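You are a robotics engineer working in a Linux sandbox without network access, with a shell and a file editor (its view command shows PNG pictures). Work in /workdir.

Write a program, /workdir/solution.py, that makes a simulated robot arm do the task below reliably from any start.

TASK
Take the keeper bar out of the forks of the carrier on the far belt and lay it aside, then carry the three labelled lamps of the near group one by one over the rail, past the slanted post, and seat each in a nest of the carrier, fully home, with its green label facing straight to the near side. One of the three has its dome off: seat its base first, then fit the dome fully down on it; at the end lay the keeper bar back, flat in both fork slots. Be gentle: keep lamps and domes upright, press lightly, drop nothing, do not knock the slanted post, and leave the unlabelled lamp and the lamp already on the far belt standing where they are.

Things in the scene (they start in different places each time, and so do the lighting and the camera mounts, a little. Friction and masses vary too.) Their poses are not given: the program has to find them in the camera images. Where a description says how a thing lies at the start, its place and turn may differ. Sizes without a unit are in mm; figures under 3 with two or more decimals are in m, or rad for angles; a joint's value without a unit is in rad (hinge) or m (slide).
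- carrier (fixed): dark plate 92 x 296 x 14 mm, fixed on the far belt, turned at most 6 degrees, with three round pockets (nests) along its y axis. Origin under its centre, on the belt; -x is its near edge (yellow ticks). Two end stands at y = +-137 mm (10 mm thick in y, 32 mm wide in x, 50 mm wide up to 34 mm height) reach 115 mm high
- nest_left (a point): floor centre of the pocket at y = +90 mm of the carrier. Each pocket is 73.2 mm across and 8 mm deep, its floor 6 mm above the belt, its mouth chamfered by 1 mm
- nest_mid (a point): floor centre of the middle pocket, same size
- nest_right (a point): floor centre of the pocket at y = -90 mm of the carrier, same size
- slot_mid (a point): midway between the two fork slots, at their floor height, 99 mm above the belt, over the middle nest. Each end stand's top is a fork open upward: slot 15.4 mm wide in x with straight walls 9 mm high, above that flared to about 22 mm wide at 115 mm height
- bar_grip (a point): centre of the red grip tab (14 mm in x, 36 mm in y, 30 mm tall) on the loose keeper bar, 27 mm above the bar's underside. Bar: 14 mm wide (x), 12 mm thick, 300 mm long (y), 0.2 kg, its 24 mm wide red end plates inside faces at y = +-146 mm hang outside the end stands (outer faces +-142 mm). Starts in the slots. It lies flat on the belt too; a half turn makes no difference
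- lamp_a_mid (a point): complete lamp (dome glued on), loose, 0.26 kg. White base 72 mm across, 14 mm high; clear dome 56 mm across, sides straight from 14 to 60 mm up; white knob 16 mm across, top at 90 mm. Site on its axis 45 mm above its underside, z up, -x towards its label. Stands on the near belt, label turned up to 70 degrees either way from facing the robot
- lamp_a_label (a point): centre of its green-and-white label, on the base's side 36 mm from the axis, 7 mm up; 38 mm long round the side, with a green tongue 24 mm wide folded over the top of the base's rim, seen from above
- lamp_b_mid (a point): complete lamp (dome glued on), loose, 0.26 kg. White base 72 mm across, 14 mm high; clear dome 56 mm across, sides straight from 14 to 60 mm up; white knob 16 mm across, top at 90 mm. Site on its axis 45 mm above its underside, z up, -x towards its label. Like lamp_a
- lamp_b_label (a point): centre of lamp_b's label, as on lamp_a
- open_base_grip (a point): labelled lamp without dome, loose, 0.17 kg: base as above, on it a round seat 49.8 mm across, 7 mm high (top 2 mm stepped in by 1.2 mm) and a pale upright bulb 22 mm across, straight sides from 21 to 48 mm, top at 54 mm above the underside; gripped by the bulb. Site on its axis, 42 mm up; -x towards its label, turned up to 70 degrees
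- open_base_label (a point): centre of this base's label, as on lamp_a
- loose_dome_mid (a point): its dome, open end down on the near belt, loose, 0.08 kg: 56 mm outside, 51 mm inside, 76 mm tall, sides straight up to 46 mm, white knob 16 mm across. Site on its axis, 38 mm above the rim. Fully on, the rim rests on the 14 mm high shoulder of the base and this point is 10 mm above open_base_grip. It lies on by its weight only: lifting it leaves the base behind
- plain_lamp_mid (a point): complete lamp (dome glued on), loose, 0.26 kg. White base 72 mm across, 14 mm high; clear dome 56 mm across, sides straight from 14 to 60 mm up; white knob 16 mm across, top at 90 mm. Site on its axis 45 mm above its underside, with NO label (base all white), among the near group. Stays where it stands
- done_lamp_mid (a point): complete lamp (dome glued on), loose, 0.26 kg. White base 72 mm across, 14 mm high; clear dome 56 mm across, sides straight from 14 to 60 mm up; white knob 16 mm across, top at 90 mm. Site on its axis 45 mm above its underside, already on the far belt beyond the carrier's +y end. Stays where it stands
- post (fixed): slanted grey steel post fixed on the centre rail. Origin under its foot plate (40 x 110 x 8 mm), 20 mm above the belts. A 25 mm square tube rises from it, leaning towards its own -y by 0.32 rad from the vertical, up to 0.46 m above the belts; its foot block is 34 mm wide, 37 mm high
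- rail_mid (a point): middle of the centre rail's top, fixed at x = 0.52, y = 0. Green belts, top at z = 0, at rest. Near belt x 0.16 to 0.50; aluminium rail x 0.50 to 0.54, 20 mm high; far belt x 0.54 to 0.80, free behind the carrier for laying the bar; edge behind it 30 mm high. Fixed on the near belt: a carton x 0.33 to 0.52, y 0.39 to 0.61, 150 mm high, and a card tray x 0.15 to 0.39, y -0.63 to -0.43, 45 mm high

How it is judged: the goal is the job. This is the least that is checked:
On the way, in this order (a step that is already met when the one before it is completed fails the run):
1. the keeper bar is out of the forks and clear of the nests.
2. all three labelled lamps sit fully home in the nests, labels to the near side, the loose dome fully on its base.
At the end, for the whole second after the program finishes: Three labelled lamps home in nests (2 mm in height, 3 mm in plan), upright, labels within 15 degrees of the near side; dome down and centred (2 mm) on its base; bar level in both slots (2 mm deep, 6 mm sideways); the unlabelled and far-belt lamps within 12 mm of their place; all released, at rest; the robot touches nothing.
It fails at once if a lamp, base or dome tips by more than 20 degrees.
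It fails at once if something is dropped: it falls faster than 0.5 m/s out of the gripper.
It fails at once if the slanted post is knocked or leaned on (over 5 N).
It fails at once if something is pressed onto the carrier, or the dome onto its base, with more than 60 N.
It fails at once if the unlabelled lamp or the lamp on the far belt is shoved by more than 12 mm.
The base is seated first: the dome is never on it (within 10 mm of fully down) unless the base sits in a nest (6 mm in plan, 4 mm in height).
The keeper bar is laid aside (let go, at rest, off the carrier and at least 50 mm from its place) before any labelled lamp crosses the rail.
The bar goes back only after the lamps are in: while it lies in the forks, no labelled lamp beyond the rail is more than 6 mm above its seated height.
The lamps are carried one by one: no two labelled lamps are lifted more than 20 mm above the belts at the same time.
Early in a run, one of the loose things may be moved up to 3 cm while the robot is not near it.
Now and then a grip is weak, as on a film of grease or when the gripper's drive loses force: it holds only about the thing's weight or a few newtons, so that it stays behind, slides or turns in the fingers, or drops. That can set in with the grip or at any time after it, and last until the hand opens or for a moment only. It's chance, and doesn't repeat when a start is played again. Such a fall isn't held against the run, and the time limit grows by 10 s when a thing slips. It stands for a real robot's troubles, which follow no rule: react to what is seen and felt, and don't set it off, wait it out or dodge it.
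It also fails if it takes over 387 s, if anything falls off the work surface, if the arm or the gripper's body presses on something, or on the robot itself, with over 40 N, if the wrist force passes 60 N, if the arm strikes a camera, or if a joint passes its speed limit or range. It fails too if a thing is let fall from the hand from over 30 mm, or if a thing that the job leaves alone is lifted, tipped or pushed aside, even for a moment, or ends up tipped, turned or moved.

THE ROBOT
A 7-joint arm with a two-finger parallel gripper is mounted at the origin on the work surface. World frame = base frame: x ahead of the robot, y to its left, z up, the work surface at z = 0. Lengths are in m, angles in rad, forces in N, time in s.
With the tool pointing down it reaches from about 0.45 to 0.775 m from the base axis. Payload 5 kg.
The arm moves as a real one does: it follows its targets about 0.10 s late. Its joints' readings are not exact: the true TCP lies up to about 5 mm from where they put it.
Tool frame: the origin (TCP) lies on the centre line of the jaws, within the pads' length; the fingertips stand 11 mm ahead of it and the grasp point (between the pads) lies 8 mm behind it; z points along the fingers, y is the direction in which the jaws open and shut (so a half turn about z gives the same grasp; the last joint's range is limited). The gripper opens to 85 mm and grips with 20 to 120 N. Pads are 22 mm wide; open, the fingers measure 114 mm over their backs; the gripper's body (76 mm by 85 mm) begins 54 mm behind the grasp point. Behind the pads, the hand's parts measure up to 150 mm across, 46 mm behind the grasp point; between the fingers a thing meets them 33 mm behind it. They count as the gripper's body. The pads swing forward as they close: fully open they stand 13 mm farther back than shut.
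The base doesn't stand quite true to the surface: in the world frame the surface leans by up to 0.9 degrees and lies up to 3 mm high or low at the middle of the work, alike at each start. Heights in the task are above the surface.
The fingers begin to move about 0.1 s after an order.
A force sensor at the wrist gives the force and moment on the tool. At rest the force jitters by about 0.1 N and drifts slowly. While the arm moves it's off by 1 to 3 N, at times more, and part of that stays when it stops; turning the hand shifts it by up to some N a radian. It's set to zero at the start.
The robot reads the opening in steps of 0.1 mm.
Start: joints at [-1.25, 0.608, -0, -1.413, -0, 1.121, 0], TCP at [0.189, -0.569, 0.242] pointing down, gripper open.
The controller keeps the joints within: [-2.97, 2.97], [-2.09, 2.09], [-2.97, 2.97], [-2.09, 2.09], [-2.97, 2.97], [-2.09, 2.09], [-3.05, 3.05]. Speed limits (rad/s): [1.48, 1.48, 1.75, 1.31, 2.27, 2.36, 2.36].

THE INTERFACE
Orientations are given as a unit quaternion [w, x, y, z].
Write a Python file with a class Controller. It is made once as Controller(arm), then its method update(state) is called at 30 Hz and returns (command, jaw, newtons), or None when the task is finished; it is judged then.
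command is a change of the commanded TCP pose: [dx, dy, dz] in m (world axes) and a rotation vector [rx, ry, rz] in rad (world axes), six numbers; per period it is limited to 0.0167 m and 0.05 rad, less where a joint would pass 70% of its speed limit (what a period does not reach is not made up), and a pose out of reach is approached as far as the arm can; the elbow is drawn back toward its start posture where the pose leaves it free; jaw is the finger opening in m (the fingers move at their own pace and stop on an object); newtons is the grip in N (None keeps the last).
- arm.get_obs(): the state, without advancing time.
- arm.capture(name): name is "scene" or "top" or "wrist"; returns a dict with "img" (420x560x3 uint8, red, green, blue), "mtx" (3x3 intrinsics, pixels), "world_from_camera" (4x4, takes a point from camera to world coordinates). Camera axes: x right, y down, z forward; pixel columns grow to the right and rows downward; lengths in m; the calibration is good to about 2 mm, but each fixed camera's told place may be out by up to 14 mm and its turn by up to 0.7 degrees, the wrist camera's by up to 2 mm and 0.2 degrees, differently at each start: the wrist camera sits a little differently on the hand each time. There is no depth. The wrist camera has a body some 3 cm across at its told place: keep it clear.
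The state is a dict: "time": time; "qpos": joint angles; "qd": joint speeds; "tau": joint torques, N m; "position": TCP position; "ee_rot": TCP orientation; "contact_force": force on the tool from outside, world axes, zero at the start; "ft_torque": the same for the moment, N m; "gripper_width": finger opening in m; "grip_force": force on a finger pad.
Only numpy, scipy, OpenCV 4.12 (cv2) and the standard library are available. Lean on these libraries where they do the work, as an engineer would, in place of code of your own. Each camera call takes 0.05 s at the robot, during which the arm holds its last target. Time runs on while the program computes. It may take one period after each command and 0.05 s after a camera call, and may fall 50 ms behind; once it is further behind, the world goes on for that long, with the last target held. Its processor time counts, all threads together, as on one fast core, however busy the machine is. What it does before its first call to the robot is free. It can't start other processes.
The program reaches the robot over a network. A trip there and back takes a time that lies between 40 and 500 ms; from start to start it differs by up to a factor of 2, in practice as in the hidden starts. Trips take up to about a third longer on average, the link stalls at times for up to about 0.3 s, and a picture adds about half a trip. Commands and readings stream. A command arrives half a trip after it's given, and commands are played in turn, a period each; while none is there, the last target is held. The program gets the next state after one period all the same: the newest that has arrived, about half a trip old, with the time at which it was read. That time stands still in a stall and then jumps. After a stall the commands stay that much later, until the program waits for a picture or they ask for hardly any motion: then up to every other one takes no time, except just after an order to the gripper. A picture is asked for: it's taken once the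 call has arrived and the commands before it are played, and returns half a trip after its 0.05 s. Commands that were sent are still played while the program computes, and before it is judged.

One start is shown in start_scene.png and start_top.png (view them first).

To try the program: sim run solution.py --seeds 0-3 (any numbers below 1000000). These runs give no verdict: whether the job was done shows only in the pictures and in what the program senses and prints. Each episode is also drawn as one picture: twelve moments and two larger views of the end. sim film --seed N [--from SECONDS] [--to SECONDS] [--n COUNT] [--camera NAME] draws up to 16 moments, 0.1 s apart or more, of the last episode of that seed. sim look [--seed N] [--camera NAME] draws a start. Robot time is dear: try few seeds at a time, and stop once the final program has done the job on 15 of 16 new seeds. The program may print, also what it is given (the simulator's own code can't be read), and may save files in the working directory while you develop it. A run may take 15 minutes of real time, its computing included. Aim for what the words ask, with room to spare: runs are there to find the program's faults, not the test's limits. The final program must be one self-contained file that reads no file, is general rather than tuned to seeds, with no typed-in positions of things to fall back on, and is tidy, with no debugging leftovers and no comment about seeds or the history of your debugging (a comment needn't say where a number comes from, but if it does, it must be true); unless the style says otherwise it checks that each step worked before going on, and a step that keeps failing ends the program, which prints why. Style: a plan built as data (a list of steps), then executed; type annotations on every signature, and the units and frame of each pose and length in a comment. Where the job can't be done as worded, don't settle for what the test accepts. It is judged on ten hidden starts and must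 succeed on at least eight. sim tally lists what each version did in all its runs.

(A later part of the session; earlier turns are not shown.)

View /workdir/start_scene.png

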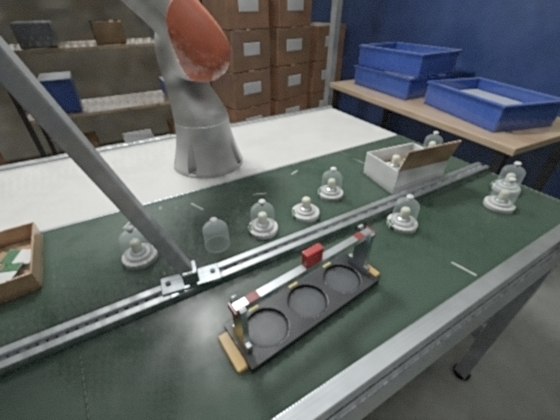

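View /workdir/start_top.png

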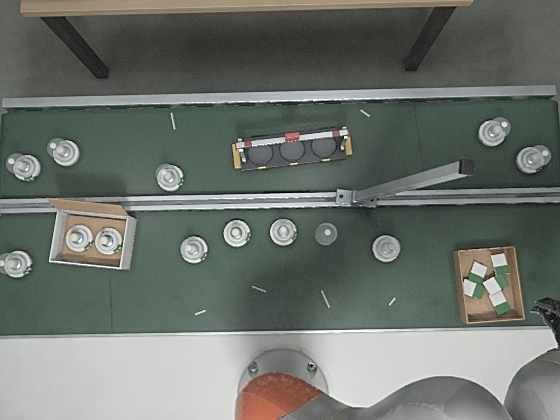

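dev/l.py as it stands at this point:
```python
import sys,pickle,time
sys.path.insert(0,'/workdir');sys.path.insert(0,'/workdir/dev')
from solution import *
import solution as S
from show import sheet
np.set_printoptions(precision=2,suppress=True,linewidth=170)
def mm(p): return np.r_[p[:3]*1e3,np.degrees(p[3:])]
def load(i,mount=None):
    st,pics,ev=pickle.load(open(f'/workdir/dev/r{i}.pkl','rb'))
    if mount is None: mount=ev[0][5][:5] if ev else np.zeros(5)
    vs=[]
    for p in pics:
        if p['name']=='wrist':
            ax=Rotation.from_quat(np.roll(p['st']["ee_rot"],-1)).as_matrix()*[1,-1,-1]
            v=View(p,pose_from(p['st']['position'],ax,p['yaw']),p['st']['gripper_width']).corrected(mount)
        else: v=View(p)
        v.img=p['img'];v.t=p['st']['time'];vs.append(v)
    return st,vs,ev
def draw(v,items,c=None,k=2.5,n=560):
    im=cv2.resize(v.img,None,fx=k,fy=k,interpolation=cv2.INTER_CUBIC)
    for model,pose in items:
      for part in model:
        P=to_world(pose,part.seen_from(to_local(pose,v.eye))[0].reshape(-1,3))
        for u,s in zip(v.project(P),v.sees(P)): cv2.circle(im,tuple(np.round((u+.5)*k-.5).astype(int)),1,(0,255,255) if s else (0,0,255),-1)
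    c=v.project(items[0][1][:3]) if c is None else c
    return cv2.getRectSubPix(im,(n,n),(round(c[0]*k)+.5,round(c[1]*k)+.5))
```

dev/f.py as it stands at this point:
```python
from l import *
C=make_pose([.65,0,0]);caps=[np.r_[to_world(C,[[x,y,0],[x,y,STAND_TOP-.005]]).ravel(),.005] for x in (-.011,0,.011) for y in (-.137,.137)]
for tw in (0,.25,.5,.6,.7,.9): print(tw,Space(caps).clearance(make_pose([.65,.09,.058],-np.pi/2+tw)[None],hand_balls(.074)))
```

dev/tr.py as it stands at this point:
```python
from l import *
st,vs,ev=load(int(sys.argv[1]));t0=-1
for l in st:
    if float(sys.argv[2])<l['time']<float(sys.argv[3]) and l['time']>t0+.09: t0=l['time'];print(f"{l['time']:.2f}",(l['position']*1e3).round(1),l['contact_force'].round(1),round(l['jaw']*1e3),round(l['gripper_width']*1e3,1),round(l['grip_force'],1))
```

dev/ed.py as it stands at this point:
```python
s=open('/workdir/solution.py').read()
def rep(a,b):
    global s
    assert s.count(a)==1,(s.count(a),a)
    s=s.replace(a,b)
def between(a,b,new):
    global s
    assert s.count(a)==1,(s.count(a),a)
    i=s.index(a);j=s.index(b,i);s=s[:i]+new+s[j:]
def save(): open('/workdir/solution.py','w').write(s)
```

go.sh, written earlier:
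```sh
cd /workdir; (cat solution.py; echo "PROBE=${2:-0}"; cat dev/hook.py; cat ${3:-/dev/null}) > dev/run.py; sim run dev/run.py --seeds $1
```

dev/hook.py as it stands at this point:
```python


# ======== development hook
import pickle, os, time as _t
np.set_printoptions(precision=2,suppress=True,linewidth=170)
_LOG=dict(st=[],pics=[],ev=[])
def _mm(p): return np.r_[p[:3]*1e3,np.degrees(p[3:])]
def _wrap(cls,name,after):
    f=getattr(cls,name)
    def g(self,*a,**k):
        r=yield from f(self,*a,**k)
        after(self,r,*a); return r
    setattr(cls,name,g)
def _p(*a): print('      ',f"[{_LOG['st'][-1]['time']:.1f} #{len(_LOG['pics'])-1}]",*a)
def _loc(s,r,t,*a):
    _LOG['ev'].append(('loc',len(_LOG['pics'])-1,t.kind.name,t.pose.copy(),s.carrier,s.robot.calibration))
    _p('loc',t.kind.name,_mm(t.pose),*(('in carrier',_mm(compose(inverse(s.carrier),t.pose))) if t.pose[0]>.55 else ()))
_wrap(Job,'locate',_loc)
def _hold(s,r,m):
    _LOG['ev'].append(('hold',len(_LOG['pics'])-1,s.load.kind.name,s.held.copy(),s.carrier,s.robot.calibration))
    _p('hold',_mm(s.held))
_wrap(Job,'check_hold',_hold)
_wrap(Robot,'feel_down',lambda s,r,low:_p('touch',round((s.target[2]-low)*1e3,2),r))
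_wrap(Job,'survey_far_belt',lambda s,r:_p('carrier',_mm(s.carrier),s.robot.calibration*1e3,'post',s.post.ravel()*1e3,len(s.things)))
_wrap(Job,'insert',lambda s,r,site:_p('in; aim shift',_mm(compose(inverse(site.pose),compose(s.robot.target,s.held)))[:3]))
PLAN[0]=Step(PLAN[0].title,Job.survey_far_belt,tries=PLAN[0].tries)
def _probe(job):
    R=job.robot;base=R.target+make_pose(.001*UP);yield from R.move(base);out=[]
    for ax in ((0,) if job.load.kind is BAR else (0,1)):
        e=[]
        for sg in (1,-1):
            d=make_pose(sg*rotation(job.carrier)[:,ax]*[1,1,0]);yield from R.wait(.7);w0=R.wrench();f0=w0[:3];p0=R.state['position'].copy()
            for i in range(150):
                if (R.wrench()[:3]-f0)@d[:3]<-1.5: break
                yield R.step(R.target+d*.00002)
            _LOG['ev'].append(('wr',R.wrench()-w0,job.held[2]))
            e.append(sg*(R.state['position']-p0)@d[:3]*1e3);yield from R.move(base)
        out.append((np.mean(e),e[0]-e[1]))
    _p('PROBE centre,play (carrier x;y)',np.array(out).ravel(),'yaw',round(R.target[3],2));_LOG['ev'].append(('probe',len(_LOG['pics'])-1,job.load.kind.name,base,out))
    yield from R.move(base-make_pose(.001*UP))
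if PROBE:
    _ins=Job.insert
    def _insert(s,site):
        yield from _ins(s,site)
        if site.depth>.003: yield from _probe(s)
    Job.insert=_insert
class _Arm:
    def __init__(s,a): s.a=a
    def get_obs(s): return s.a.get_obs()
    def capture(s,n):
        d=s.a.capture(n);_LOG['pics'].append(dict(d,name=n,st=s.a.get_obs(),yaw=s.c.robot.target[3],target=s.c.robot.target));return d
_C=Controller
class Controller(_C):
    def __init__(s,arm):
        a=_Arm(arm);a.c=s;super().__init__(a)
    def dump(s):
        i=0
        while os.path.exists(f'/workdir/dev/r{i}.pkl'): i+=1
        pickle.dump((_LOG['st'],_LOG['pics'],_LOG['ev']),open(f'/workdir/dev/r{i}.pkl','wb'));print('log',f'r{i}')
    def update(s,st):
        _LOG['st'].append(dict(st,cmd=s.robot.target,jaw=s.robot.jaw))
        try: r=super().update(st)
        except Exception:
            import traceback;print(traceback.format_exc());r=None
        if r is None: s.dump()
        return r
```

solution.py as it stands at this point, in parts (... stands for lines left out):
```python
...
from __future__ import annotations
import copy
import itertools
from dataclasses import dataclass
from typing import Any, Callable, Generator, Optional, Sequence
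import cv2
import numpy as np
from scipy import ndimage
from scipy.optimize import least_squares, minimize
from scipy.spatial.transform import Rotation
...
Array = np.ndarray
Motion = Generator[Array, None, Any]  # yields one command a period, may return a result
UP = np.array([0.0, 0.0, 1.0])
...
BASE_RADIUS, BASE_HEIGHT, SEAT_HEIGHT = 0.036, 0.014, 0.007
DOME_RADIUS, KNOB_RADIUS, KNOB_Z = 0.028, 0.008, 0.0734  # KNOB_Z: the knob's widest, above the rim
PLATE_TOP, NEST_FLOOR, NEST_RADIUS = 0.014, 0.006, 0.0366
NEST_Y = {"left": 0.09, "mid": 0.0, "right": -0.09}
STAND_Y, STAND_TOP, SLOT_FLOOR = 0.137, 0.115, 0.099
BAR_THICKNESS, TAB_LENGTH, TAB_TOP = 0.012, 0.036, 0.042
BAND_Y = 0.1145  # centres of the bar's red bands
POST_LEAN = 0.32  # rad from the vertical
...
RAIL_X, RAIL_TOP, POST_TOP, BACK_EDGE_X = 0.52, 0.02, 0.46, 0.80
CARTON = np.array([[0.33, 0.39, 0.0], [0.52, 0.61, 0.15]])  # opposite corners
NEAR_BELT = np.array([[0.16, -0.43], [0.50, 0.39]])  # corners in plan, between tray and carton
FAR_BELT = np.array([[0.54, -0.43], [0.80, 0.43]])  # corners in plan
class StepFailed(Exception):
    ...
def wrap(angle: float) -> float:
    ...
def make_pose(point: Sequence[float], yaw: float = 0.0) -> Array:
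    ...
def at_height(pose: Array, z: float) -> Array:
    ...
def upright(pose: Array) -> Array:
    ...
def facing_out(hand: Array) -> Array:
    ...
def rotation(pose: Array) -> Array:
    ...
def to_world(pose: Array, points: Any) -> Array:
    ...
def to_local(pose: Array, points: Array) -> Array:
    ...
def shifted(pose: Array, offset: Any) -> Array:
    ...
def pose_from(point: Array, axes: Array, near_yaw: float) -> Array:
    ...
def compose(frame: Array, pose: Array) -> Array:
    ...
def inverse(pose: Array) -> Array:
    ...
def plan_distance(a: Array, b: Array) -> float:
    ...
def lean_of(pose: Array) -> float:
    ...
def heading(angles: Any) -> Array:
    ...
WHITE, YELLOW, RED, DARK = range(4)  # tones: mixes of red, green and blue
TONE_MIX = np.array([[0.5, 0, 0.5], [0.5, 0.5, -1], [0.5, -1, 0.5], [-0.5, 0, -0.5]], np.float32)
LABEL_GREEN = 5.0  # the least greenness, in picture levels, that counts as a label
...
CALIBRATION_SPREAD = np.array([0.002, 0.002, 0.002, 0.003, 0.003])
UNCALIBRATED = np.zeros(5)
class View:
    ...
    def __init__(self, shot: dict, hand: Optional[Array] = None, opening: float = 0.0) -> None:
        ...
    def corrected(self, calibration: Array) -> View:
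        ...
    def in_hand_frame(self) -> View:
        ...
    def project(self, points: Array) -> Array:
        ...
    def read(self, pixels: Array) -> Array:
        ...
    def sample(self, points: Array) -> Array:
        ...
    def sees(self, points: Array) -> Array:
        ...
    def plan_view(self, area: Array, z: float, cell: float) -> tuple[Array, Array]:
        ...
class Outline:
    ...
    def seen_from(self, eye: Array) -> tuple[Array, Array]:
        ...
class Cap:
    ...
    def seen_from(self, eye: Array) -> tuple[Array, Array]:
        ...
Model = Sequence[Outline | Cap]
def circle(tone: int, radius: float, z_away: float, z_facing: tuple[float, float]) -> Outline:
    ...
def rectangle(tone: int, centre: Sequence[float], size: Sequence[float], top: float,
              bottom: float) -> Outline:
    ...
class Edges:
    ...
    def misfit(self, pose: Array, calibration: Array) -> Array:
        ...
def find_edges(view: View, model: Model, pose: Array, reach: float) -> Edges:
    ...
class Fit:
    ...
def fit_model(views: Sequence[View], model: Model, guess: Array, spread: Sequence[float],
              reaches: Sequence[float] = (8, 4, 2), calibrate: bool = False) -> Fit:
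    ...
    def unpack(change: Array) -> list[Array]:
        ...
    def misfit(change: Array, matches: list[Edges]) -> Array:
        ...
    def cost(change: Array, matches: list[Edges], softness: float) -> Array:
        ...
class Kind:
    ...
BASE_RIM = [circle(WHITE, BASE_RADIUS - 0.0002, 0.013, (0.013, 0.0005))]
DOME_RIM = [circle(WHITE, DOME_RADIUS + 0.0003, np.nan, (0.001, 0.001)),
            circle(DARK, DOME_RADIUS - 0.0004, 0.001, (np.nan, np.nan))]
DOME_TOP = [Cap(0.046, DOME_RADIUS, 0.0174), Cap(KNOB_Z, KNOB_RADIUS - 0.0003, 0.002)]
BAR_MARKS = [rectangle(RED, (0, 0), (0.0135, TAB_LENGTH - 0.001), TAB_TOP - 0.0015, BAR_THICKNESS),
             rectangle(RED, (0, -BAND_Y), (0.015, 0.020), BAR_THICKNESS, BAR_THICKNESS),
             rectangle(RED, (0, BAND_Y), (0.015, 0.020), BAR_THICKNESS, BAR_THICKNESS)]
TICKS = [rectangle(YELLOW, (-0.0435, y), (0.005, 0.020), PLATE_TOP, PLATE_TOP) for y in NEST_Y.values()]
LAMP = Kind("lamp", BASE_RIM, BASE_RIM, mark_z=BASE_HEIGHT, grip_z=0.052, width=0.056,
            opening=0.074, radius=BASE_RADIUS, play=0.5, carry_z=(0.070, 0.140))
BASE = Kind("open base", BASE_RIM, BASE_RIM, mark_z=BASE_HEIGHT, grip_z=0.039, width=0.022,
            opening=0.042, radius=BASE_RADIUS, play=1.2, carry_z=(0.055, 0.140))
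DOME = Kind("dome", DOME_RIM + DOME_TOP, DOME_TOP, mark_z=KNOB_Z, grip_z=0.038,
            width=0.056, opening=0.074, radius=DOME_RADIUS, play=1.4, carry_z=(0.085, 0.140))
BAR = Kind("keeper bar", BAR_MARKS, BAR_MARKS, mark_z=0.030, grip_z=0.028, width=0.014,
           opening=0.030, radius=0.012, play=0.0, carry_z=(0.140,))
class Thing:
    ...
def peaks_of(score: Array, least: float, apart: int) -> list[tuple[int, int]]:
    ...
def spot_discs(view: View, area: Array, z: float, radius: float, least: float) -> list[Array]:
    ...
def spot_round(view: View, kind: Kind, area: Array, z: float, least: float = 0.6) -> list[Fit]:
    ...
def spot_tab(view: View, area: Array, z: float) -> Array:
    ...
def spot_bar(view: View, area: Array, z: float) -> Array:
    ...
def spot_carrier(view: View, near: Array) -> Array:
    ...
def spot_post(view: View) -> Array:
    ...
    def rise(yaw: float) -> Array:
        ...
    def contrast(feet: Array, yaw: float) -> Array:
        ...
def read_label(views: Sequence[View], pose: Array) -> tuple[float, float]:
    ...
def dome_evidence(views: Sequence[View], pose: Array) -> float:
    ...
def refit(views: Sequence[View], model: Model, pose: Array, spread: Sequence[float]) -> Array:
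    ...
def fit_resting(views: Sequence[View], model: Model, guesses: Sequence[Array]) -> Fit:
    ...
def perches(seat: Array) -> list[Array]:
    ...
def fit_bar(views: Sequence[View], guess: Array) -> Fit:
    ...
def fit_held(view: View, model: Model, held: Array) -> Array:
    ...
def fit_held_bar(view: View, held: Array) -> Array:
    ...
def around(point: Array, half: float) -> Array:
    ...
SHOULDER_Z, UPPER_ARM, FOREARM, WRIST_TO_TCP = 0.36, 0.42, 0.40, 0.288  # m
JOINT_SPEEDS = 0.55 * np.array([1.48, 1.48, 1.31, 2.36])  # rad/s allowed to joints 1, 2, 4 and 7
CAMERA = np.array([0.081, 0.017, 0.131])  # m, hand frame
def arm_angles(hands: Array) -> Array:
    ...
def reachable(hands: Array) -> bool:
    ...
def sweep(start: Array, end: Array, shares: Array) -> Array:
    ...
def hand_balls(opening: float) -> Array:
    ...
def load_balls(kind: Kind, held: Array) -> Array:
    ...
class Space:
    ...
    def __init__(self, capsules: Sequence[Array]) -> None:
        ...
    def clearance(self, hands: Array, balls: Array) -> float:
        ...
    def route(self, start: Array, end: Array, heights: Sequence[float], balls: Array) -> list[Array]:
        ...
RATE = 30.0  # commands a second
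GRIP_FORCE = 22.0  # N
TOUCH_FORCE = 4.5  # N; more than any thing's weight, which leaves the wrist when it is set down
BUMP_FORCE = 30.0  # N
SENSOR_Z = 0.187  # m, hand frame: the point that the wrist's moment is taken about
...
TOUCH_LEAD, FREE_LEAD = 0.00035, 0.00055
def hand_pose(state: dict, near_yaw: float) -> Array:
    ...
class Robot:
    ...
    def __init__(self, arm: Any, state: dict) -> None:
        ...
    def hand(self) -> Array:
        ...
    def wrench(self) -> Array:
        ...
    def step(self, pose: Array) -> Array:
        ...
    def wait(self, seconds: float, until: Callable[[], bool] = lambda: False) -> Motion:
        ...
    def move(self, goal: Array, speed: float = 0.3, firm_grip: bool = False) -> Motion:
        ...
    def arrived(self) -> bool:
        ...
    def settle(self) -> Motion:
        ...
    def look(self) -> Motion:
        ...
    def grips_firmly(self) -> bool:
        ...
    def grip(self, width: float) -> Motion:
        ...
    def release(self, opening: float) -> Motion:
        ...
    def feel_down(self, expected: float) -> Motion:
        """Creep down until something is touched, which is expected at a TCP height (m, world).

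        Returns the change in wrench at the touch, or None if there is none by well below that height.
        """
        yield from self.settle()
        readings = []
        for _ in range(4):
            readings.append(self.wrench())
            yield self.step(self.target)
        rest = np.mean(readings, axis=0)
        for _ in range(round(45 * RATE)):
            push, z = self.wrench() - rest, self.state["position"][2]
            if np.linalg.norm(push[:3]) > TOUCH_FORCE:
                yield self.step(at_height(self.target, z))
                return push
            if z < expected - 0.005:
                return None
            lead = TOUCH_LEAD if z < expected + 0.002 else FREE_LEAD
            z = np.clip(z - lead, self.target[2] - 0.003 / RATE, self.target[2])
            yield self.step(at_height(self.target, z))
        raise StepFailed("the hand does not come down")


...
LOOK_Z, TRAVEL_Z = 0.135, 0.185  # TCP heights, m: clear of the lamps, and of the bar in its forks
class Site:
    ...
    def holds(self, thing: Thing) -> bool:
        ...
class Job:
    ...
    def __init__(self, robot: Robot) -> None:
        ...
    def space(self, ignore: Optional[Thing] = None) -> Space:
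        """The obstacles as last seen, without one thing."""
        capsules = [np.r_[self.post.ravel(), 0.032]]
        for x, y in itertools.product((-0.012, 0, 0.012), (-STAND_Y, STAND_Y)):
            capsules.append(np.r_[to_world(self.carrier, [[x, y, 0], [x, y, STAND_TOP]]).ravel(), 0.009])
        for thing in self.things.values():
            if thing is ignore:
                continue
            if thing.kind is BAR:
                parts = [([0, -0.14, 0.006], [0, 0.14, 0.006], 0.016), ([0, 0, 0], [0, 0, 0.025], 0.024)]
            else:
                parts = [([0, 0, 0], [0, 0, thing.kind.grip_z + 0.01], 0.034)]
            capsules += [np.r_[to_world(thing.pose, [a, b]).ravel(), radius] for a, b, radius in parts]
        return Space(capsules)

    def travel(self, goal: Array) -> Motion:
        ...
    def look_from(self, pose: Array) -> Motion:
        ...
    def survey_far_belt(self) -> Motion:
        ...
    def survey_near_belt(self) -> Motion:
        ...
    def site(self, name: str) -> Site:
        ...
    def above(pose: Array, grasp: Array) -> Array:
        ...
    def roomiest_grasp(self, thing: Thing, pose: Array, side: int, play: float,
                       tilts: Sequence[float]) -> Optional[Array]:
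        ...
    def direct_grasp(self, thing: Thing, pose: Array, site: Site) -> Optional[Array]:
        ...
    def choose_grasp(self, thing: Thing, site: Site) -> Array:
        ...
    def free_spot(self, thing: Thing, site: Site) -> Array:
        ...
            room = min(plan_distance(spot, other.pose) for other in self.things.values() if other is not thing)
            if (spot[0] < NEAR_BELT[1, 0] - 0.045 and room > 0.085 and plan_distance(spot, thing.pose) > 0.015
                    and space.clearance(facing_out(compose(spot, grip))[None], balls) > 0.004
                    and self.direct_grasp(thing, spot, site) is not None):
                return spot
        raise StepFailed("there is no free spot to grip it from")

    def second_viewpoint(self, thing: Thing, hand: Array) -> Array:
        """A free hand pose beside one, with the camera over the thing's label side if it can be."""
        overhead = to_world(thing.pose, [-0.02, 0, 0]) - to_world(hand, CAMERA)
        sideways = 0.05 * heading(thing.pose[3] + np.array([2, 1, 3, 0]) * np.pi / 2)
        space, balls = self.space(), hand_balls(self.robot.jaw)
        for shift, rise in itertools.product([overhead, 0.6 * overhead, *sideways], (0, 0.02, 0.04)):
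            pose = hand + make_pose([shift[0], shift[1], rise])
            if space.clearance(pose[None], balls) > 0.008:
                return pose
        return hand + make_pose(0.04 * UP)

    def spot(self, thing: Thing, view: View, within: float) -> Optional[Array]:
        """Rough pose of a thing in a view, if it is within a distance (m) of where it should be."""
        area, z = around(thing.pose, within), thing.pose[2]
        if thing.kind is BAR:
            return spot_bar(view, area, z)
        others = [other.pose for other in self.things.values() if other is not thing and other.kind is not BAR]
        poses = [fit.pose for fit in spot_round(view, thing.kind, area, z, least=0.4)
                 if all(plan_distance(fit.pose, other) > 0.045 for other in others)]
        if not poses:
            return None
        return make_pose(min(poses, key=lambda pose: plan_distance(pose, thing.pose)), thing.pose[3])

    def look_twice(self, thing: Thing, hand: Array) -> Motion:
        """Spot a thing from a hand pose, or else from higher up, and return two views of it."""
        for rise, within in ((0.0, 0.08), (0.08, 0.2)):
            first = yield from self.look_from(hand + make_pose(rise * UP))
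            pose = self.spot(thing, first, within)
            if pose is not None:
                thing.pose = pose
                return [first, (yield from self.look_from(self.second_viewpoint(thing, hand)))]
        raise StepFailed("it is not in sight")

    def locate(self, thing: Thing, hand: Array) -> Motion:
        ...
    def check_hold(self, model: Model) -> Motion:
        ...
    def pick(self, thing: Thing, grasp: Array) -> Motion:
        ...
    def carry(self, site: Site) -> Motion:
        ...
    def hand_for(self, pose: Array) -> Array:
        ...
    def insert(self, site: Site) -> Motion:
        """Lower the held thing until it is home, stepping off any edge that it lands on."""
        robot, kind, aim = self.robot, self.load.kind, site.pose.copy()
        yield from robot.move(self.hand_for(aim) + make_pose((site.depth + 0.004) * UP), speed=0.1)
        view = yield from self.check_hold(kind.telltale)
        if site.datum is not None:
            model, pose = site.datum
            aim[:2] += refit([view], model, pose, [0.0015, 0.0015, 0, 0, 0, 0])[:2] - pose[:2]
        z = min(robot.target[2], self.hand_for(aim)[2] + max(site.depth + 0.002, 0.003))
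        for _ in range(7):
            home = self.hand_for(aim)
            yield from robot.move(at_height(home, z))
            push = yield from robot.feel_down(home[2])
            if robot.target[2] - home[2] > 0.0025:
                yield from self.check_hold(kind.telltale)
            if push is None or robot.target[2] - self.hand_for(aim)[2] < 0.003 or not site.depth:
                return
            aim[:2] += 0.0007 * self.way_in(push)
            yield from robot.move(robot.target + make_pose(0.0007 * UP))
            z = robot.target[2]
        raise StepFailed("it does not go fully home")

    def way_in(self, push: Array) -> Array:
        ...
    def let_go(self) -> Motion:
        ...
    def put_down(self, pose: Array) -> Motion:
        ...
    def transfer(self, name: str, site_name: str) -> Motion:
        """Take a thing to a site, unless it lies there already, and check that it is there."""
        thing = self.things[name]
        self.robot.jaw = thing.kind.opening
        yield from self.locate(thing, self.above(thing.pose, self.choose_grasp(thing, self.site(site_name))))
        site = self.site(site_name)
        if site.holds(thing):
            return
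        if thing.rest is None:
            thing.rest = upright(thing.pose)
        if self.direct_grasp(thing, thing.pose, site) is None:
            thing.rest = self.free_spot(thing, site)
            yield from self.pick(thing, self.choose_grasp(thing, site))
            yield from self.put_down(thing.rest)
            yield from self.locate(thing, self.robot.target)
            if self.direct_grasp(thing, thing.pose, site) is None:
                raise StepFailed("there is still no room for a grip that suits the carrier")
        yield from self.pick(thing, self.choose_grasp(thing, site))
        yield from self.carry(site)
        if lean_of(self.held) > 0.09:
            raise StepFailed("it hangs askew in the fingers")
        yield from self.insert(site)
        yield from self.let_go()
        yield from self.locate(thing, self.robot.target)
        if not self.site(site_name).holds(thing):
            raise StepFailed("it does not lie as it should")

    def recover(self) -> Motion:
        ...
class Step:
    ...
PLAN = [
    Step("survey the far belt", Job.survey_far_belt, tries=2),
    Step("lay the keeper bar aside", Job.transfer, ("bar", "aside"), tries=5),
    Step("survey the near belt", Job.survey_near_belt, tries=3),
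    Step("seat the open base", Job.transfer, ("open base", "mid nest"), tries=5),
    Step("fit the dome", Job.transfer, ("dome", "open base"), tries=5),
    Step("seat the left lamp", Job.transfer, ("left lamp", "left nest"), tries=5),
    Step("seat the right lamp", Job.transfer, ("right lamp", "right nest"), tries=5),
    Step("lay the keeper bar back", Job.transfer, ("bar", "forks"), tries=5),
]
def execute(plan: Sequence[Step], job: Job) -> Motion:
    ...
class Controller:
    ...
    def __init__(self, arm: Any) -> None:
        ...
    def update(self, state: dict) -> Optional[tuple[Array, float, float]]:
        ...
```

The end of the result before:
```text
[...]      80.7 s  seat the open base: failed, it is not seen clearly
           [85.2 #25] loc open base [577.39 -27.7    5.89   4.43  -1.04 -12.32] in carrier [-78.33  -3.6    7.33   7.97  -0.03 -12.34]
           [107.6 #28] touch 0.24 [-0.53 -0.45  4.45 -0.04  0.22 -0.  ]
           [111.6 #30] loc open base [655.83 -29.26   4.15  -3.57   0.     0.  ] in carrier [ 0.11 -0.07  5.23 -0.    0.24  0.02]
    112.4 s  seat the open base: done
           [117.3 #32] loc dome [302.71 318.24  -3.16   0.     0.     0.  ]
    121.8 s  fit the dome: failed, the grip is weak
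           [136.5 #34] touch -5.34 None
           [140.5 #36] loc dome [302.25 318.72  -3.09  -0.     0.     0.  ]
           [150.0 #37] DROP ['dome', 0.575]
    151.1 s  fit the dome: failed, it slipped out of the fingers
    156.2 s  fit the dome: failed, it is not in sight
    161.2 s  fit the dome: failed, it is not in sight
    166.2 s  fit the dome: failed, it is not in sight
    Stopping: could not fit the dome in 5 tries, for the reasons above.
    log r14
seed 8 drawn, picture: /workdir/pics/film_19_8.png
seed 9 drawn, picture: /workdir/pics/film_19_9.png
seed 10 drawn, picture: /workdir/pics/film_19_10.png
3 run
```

```bash
cd /workdir; cat > dev/f.py <<'E'
from l import *
a=load(13)[1];b=load(14)[1]
f=[cv2.resize(cv2.imread(f'pics/film_19_{s}.png')[675:,x:x+600,::-1],(560,420)) for s,x in ((8,0),(8,600),(10,600))]
sheet(f+[a[34].img,a[35].img,b[38].img,b[22].img,b[23].img,b[24].img])
E
python3 dev/f.py; python3 dev/tr.py 14 121 126 | awk 'NR%2'; grep -B3 -A3 "121.8 s" dev/out.txt; python3 dev/tr.py 13 76.5 78.6 | awk 'NR%2'
```

View /workdir/m.png

```text
121.02 [302.7 318.3  34.9] [ 4.2 -1.8  0. ] 48 73.9 0.0
121.22 [302.7 318.2  34.9] [ 4.3 -1.7  0.2] 48 73.9 0.0
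121.43 [302.7 318.2  34.9] [ 4.2 -1.7  0.2] 48 63.5 0.0
121.66 [302.7 318.3  35. ] [ 3.2 -3.4 12.6] 48 55.2 20.8
121.85 [302.7 318.3  34.9] [ 4.4 -1.6  0.2] 48 54.5 2.0
122.87 [302.7 318.3  36.5] [ 4.2 -1.7 -0.1] 48 54.5 1.7
123.06 [302.7 318.3  36.5] [ 4.4 -1.8 -0.2] 48 54.5 1.7
123.26 [302.7 318.2  36.5] [ 4.1 -1.9 -0.1] 48 54.5 1.7
124.22 [302.7 318.3  38.9] [ 4.2 -1.9 -0. ] 48 54.5 1.8
124.42 [302.7 318.3  38.9] [ 4.2 -1.9 -0.2] 48 54.5 1.8
124.62 [302.7 318.2  38.9] [ 4.2 -1.8 -0.1] 48 54.5 1.8
124.82 [303.6 318.2  38.8] [ 4.2 -1.7 -0.4] 48 54.5 2.4
125.03 [303.8 318.2  38.9] [ 4.  -1.9 -0. ] 48 54.6 1.8
125.22 [303.8 318.2  38.8] [ 3.9 -1.9 -0. ] 48 54.6 1.8
125.43 [303.8 318.2  38.8] [ 3.9 -1.8  0.1] 48 54.6 1.8
125.65 [303.8 318.3  38.6] [ 4.3 -1.8  0.3] 48 54.6 1.8
125.84 [303.8 318.3  38.5] [ 4.  -1.7  0.2] 48 54.6 1.8
           [111.6 #30] loc open base [655.83 -29.26   4.15  -3.57   0.     0.  ] in carrier [ 0.11 -0.07  5.23 -0.    0.24  0.02]
    112.4 s  seat the open base: done
           [117.3 #32] loc dome [302.71 318.24  -3.16   0.     0.     0.  ]
    121.8 s  fit the dome: failed, the grip is weak
           [122.0 #33] hold [  0.   0. -38. -90.   0.   0.]
           [123.3 #34] hold [  0.     1.14 -40.98 -90.     0.     0.  ]
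           [136.5 #34] touch -5.34 None
76.53 [645.3  -7.6  52.8] [-5.9  2.3  2.1] 14 21.1 23.2
76.73 [645.3  -7.6  52.8] [-5.6  2.   0.4] 14 21.3 17.2
76.92 [645.3  -7.6  52.8] [-5.6  2.1  1.1] 14 21.3 15.2
77.12 [645.2  -7.6  53. ] [-5.7  1.8 -1.7] 14 21.3 14.9
77.31 [645.2  -7.6  56.1] [-5.9  2.5 -1.5] 14 21.3 13.2
77.53 [645.2  -7.6  61. ] [-5.8  2.4 -1.4] 14 21.1 14.6
```

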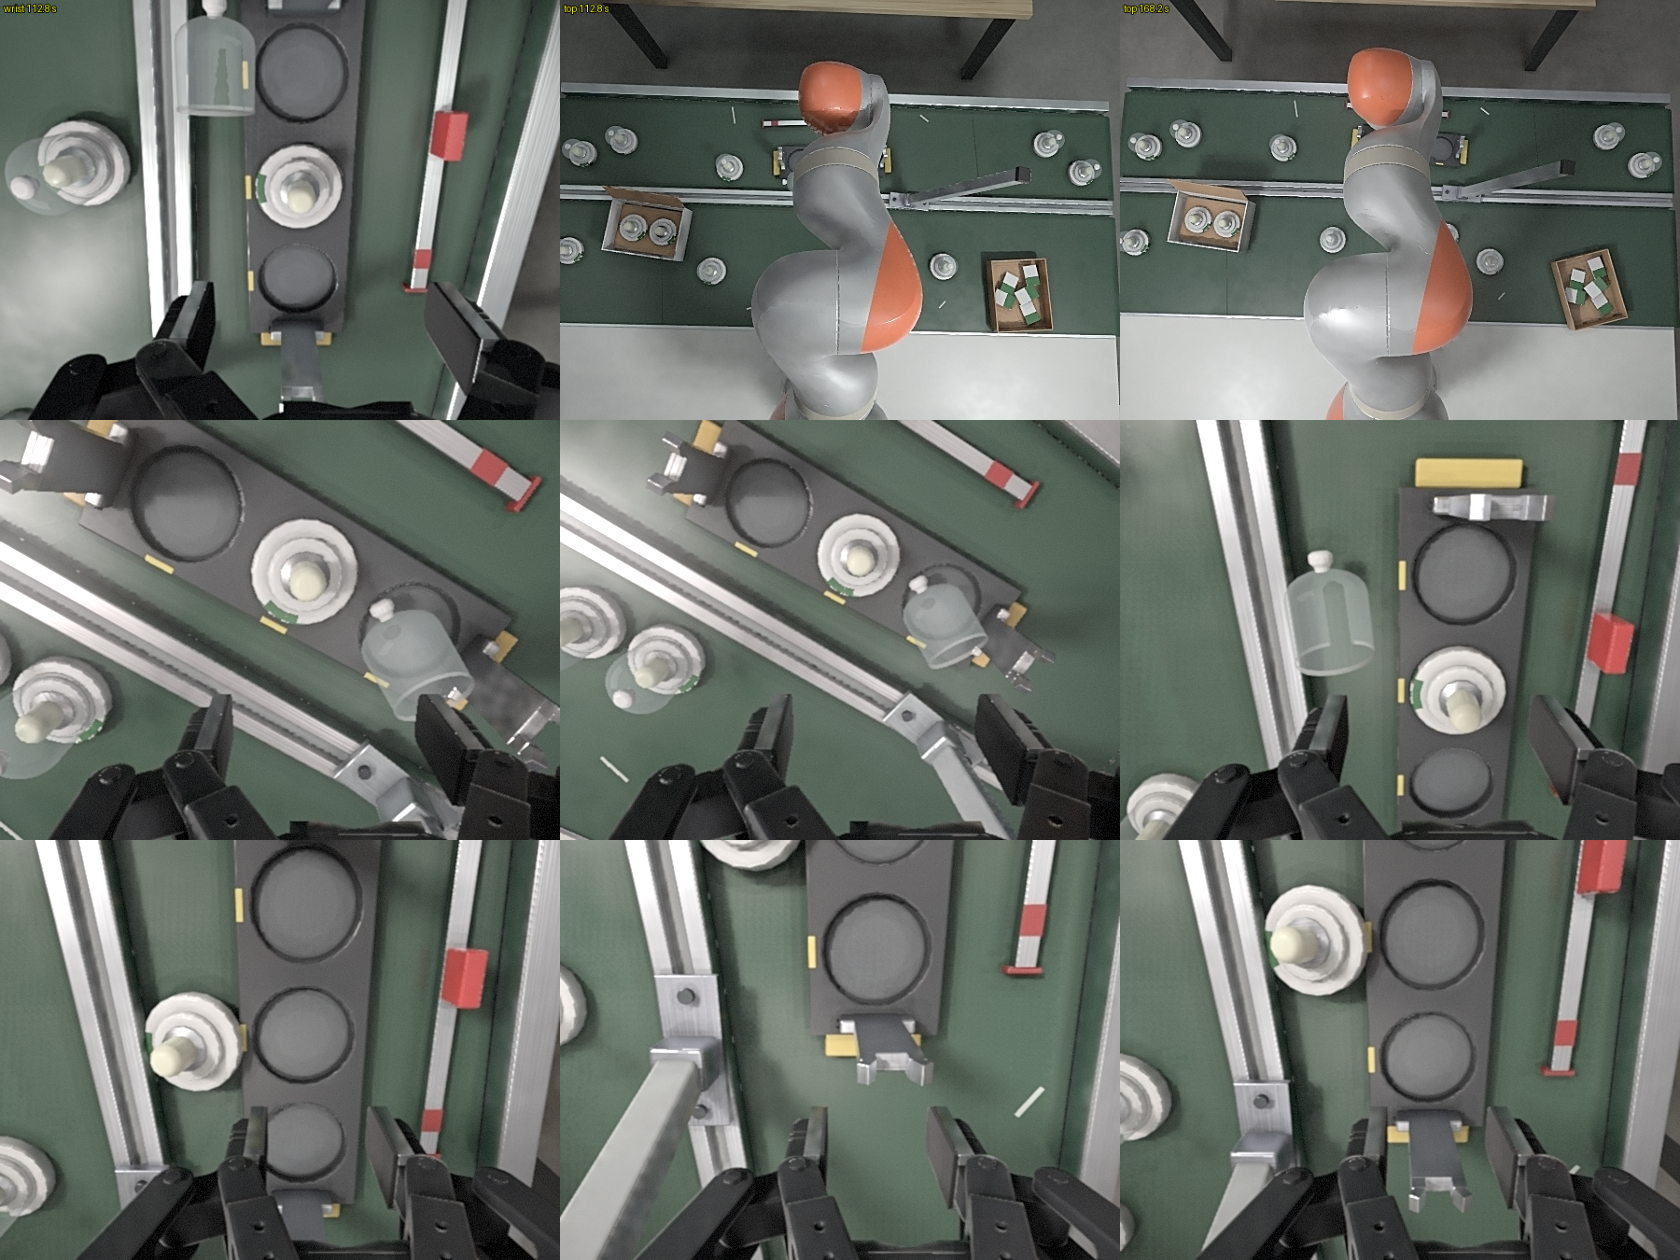

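```bash
cd /workdir/dev; python3 - <<'E'
from ed import *
rep("[0, 0, thing.kind.grip_z + 0.01], 0.034)]","[0, 0, thing.kind.grip_z + 0.01], thing.kind.width / 2 + 0.006)]")
rep('''        if not poses:
            return None
''','''        if thing.kind is not DOME:  # an empty nest is a pale disc too, but has no label
            poses = [pose for pose in poses if read_label([view], pose)[1] > LABEL_GREEN] or poses
        if not poses:
            return None
''')
rep('raise StepFailed("it is not in sight")','raise StepFailed("it is not in sight, or has fallen over")')
rep("z < expected - 0.005:","z < expected - (0.005 if self.grips_firmly() else 0.0015):  # a weak grip feels no touch")
rep('''        yield from robot.move(self.hand_for(aim) + make_pose((site.depth + 0.004) * UP), speed=0.1)
''','''        home = self.hand_for(aim)
        yield from robot.move(at_height(home, min(robot.target[2], home[2] + site.depth + 0.004)), speed=0.1)
''')
rep('''        yield from self.locate(thing, self.above(thing.pose, self.choose_grasp(thing, self.site(site_name))))
''','''        yield from self.locate(thing, self.first_viewpoint(thing, self.site(site_name)))
''')
rep("    def second_viewpoint(",'''    def first_viewpoint(self, thing: Thing, site: Site) -> Array:
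        """The hand pose over a thing's likely grasp or, if there seems to be none, higher up."""
        try:
            return self.above(thing.pose, self.choose_grasp(thing, site))
        except StepFailed:
            return facing_out(make_pose(at_height(thing.pose, TRAVEL_Z), self.robot.target[3]))

    def second_viewpoint(''')
save()
d=open('drop.py').read()
d=d[:d.index("        s.todo=")]+'''        s.todo=[['keeper bar',.72,0,.7],['dome',0,.001,.5],['lamp',random.choice((.43,.45)),0,.5],['lamp',0,random.choice((.004,.012)),.5],['keeper bar',0,.001,9]];print(s.todo)
    def update(s,st):
        r=super().update(st)
        if r is None: return r
        j=s.job;T=s.robot.target
        if s.todo and j.load is not None and s.n==0 and T[2]>.11:
            d=s.todo[0]
            if d[0]==j.load.kind.name and j.load.pose[0]<d[3] and plan_distance(T,j.load.pose)>.02:
                if (T[0]>d[1]) if d[1] else abs(to_local(j.carrier,T[:3])[0])<d[2]: s.todo.pop(0);s.n=10;_p('DROP',d,_mm(T))
        if s.n and j.load is not None: s.n-=1;return r[0],j.load.kind.width+.003,r[2]
        s.n=0
        return r
'''
open('drop.py','w').write(d)
h=open('hook.py').read().replace("def _probe(job):","""_route=Space.route
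def _r(s,a,b,h,balls):
    w=_route(s,a,b,h,balls)
    if len(balls)>30: _p('route z',round(w[0][2],3),'vias',len(w)-3)
    return w
Space.route=_r
def _probe(job):""");open('hook.py','w').write(h)
E
cd ..; bash dev/go.sh 8-10 0 dev/drop.py > dev/out.txt; grep -v " hold \|aim shift" dev/out.txt
```

```text
seed 8: ran (240.28 s, 5.03 s of it while the program computed)
  peaks (forces smoothed over 0.04 s; joint_speed as a share of its limit): {'wrist_N': 13.96, 'joint_speed': 0.51}
  printed:
    [['keeper bar', 0.72, 0, 0.7], ['dome', 0, 0.001, 0.5], ['lamp', 0.45, 0, 0.5], ['lamp', 0, 0.004, 0.5], ['keeper bar', 0, 0.001, 9]]
           [13.8 #5] carrier [631.49  18.64   0.14   3.69  -0.13   0.  ] [ 0.62 -0.17  0.53  1.84  0.03] post [ 520.   -194.92   20.    497.64 -339.    460.  ] 2
     14.5 s  survey the far belt: done
           [16.9 #7] loc keeper bar [632.31  16.87  98.53   3.73  -0.67   0.  ] in carrier [ 0.76 -0.53 98.32  0.03 -0.54  0.03]
           [22.4 #8] route z 0.168 vias 0
           [24.0 #8] DROP ['keeper bar', 0.72, 0, 0.7] [721.45  57.76 168.    93.7   -0.1    0.  ]
     25.5 s  lay the keeper bar aside: failed, it slipped out of the fingers
           [29.1 #11] loc keeper bar [749.51  64.8   -1.74   0.39  -0.26   0.  ] in carrier [120.81  40.73  -0.63  -3.31  -0.13   0.01]
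     29.7 s  lay the keeper bar aside: done
     42.5 s  survey the near belt: done
           [48.9 #18] loc open base [ 412.47 -207.31    1.99  -22.      0.      0.  ]
           [54.7 #19] route z 0.094 vias 1
           [69.5 #21] touch 0.39 [ 0.07 -0.73  4.54 -0.1   0.1   0.02]
           [73.2 #23] loc open base [630.74  16.85   5.47   3.7    0.     0.  ] in carrier [-0.34 -0.05  5.35  0.    0.13 -0.01]
     73.7 s  seat the open base: done
           [77.5 #25] loc dome [402.71 182.91  -1.14   0.     0.     0.  ]
           [83.2 #26] route z 0.123 vias 0
           [85.4 #26] DROP ['dome', 0, 0.001, 0.5] [630.35  18.59 123.2   93.68  -0.13   0.  ]
     86.5 s  fit the dome: failed, it slipped out of the fingers
     92.0 s  fit the dome: failed, it is not seen clearly
           [97.6 #31] loc dome [634.24   8.51  22.12   3.69   2.86  -3.73] in carrier [ 2.31 -8.37 23.07 -0.    2.74 -3.91]
    102.0 s  fit the dome: failed, the grip is weak
           [102.0 #31] route z 0.123 vias 0
           [111.9 #33] touch -0.24 [-0.36  0.95  4.7   0.11  0.08 -0.01]
           [115.7 #35] loc dome [402.26 188.23  -1.14   0.01   0.     0.  ]
           [121.7 #36] route z 0.123 vias 0
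           [136.2 #38] touch -0.16 [-1.01 -0.25  5.07 -0.03  0.12  0.  ]
           [141.7 #40] loc dome [632.32  16.86  18.68   3.69  -0.13   0.  ] in carrier [ 0.9   0.06 19.68  0.   -0.   -0.  ]
    142.2 s  fit the dome: done
           [149.7 #42] loc lamp [313.54 334.49  -1.33 -20.     0.     0.  ]
           [155.1 #43] route z 0.122 vias 1
           [156.6 #43] DROP ['lamp', 0.45, 0, 0.5] [452.15 244.08 122.12 -97.8   -0.07  -0.  ]
    157.6 s  seat the left lamp: failed, it slipped out of the fingers
           [162.1 #45] loc lamp [459.62 229.46  -1.    -4.42   0.     0.  ]
           [167.8 #46] route z 0.123 vias 1
           [169.9 #46] DROP ['lamp', 0, 0.004, 0.5] [621.95 107.77 122.54 -86.31  -0.13  -0.  ]
    171.1 s  seat the left lamp: failed, it slipped out of the fingers
           [175.4 #49] loc lamp [625.22 109.19   4.12   7.7    0.     0.  ] in carrier [-0.31 90.1   5.59  4.    0.13 -0.01]
    176.0 s  seat the left lamp: done
           [182.6 #51] loc lamp [447.31  24.2   -0.21  26.     0.     0.  ]
           [188.0 #52] route z 0.122 vias 0
           [203.0 #54] touch 0.3 [-0.88  0.17  4.51  0.02  0.06  0.01]
           [206.4 #56] loc lamp [637.09 -73.34   5.27   3.7    0.     0.  ] in carrier [ -0.17 -90.27   5.56   0.     0.13  -0.01]
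    207.0 s  seat the right lamp: done
           [212.5 #58] loc keeper bar [749.46  64.64  -1.64   0.39  -0.24   0.  ] in carrier [121.11  40.52  -0.28  -3.3   -0.12   0.01]
           [219.3 #59] route z 0.168 vias 0
           [221.3 #59] DROP ['keeper bar', 0, 0.001, 9] [631.7   16.85 168.    93.68  -0.13   0.  ]
    222.4 s  lay the keeper bar back: failed, it slipped out of the fingers
    226.0 s  lay the keeper bar back: failed, it is not seen clearly
    230.0 s  lay the keeper bar back: failed, it is not seen clearly
    234.1 s  lay the keeper bar back: failed, it is not seen clearly
    238.3 s  lay the keeper bar back: failed, it is not seen clearly
    Stopping: could not lay the keeper bar back in 5 tries, for the reasons above.
    log r17
seed 9: ran (50.28 s, 1.18 s of it while the program computed)
  peaks (forces smoothed over 0.04 s; joint_speed as a share of its limit): {'wrist_N': 3.02, 'joint_speed': 0.5}
  printed:
    [['keeper bar', 0.72, 0, 0.7], ['dome', 0, 0.001, 0.5], ['lamp', 0.43, 0, 0.5], ['lamp', 0, 0.012, 0.5], ['keeper bar', 0, 0.001, 9]]
           [14.9 #5] carrier [629.68 -34.35   0.43   3.55  -0.19   0.  ] [ 0.9  -0.03 -0.41  2.74 -1.85] post [ 520.   -203.62   20.    490.98 -346.52  460.  ] 2
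     15.6 s  survey the far belt: done
           [17.9 #7] loc keeper bar [631.09 -32.3  101.59   3.64   0.22   0.  ] in carrier [  0.22   2.11 100.82   0.09   0.41  -0.03]
           [23.4 #8] route z 0.168 vias 0
           [25.1 #8] DROP ['keeper bar', 0.72, 0, 0.7] [722.22   6.76 168.    93.57  -0.16   0.  ]
     26.5 s  lay the keeper bar aside: failed, it slipped out of the fingers
     30.6 s  lay the keeper bar aside: failed, it is not seen clearly
     35.3 s  lay the keeper bar aside: failed, it is not seen clearly
           [39.4 #15] loc keeper bar [756.26  49.11  97.02   0.    -0.87   0.  ] in carrier [130.05  76.43  97.57  -3.55  -0.68   0.04]
     44.5 s  lay the keeper bar aside: failed, the fingers did not close on it
     48.5 s  lay the keeper bar aside: failed, it is not seen clearly
    Stopping: could not lay the keeper bar aside in 5 tries, for the reasons above.
    log r16
seed 10: ran (51.32 s, 1.25 s of it while the program computed)
  peaks (forces smoothed over 0.04 s; joint_speed as a share of its limit): {'wrist_N': 4.71, 'joint_speed': 0.51}
  printed:
    [['keeper bar', 0.72, 0, 0.7], ['dome', 0, 0.001, 0.5], ['lamp', 0.43, 0, 0.5], ['lamp', 0, 0.004, 0.5], ['keeper bar', 0, 0.001, 9]]
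           [16.5 #5] carrier [657.17 -26.75  -0.96  -3.57  -0.24   0.  ] [ 0.82  0.25 -1.11  2.66 -1.05] post [ 520.   -177.54   20.    497.19 -321.55  460.  ] 2
     17.3 s  survey the far belt: done
           [19.9 #7] loc keeper bar [656.34 -29.78  98.03  -3.57  -0.28   0.  ] in carrier [ 0.61 -1.39 98.65  0.   -0.04 -0.  ]
           [25.7 #8] route z 0.168 vias 0
           [27.4 #8] DROP ['keeper bar', 0.72, 0, 0.7] [722.29  -7.27 168.    86.43  -0.15   0.  ]
     29.4 s  lay the keeper bar aside: failed, it slipped out of the fingers
     34.0 s  lay the keeper bar aside: failed, it is not seen clearly
     39.1 s  lay the keeper bar aside: failed, it is not seen clearly
     44.4 s  lay the keeper bar aside: failed, it is not seen clearly
     49.5 s  lay the keeper bar aside: failed, it is not seen clearly
    Stopping: could not lay the keeper bar aside in 5 tries, for the reasons above.
    log r15
seed 8 drawn, picture: /workdir/pics/film_22_8.png
seed 9 drawn, picture: /workdir/pics/film_22_9.png
seed 10 drawn, picture: /workdir/pics/film_22_10.png
3 run
```

```bash
cd /workdir; cat > dev/f.py <<'E'
from l import *
a=load(17)[1];b=load(16)[1];c=load(15)[1]
sheet([a[-2].img,a[-1].img,a[30].img,b[10].img,b[11].img,c[9].img])
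E
python3 dev/f.py; python3 dev/tr.py 17 101 103 | awk 'NR%2'
```

View /workdir/m.png

```text
101.01 [631.7   6.6  60. ] [7.7 8.6 0.3] 48 73.9 0.0
101.21 [631.8   6.6  60. ] [7.6 8.7 0.4] 48 73.9 0.0
101.41 [631.8   6.6  60. ] [7.5 8.4 0.4] 48 73.9 0.0
101.62 [631.8   6.6  60. ] [ 6.1  9.8 11.3] 48 56.0 21.2
101.88 [631.6   6.7  60. ] [6.1 8.7 1.3] 48 54.3 15.9
102.09 [631.6   6.7  59.9] [6.1 8.8 0.6] 48 54.4 9.8
102.29 [631.6   6.6  59.9] [6.2 8.7 0. ] 48 54.4 9.7
102.51 [631.5   6.6  62.2] [ 6.1  8.2 -1.1] 48 54.4 8.8
102.71 [631.6   6.6  76.8] [ 7.5  8.  -2.1] 48 53.7 29.6
102.94 [631.8   6.6 109.1] [6.8 8.5 0.6] 48 53.7 29.6
```

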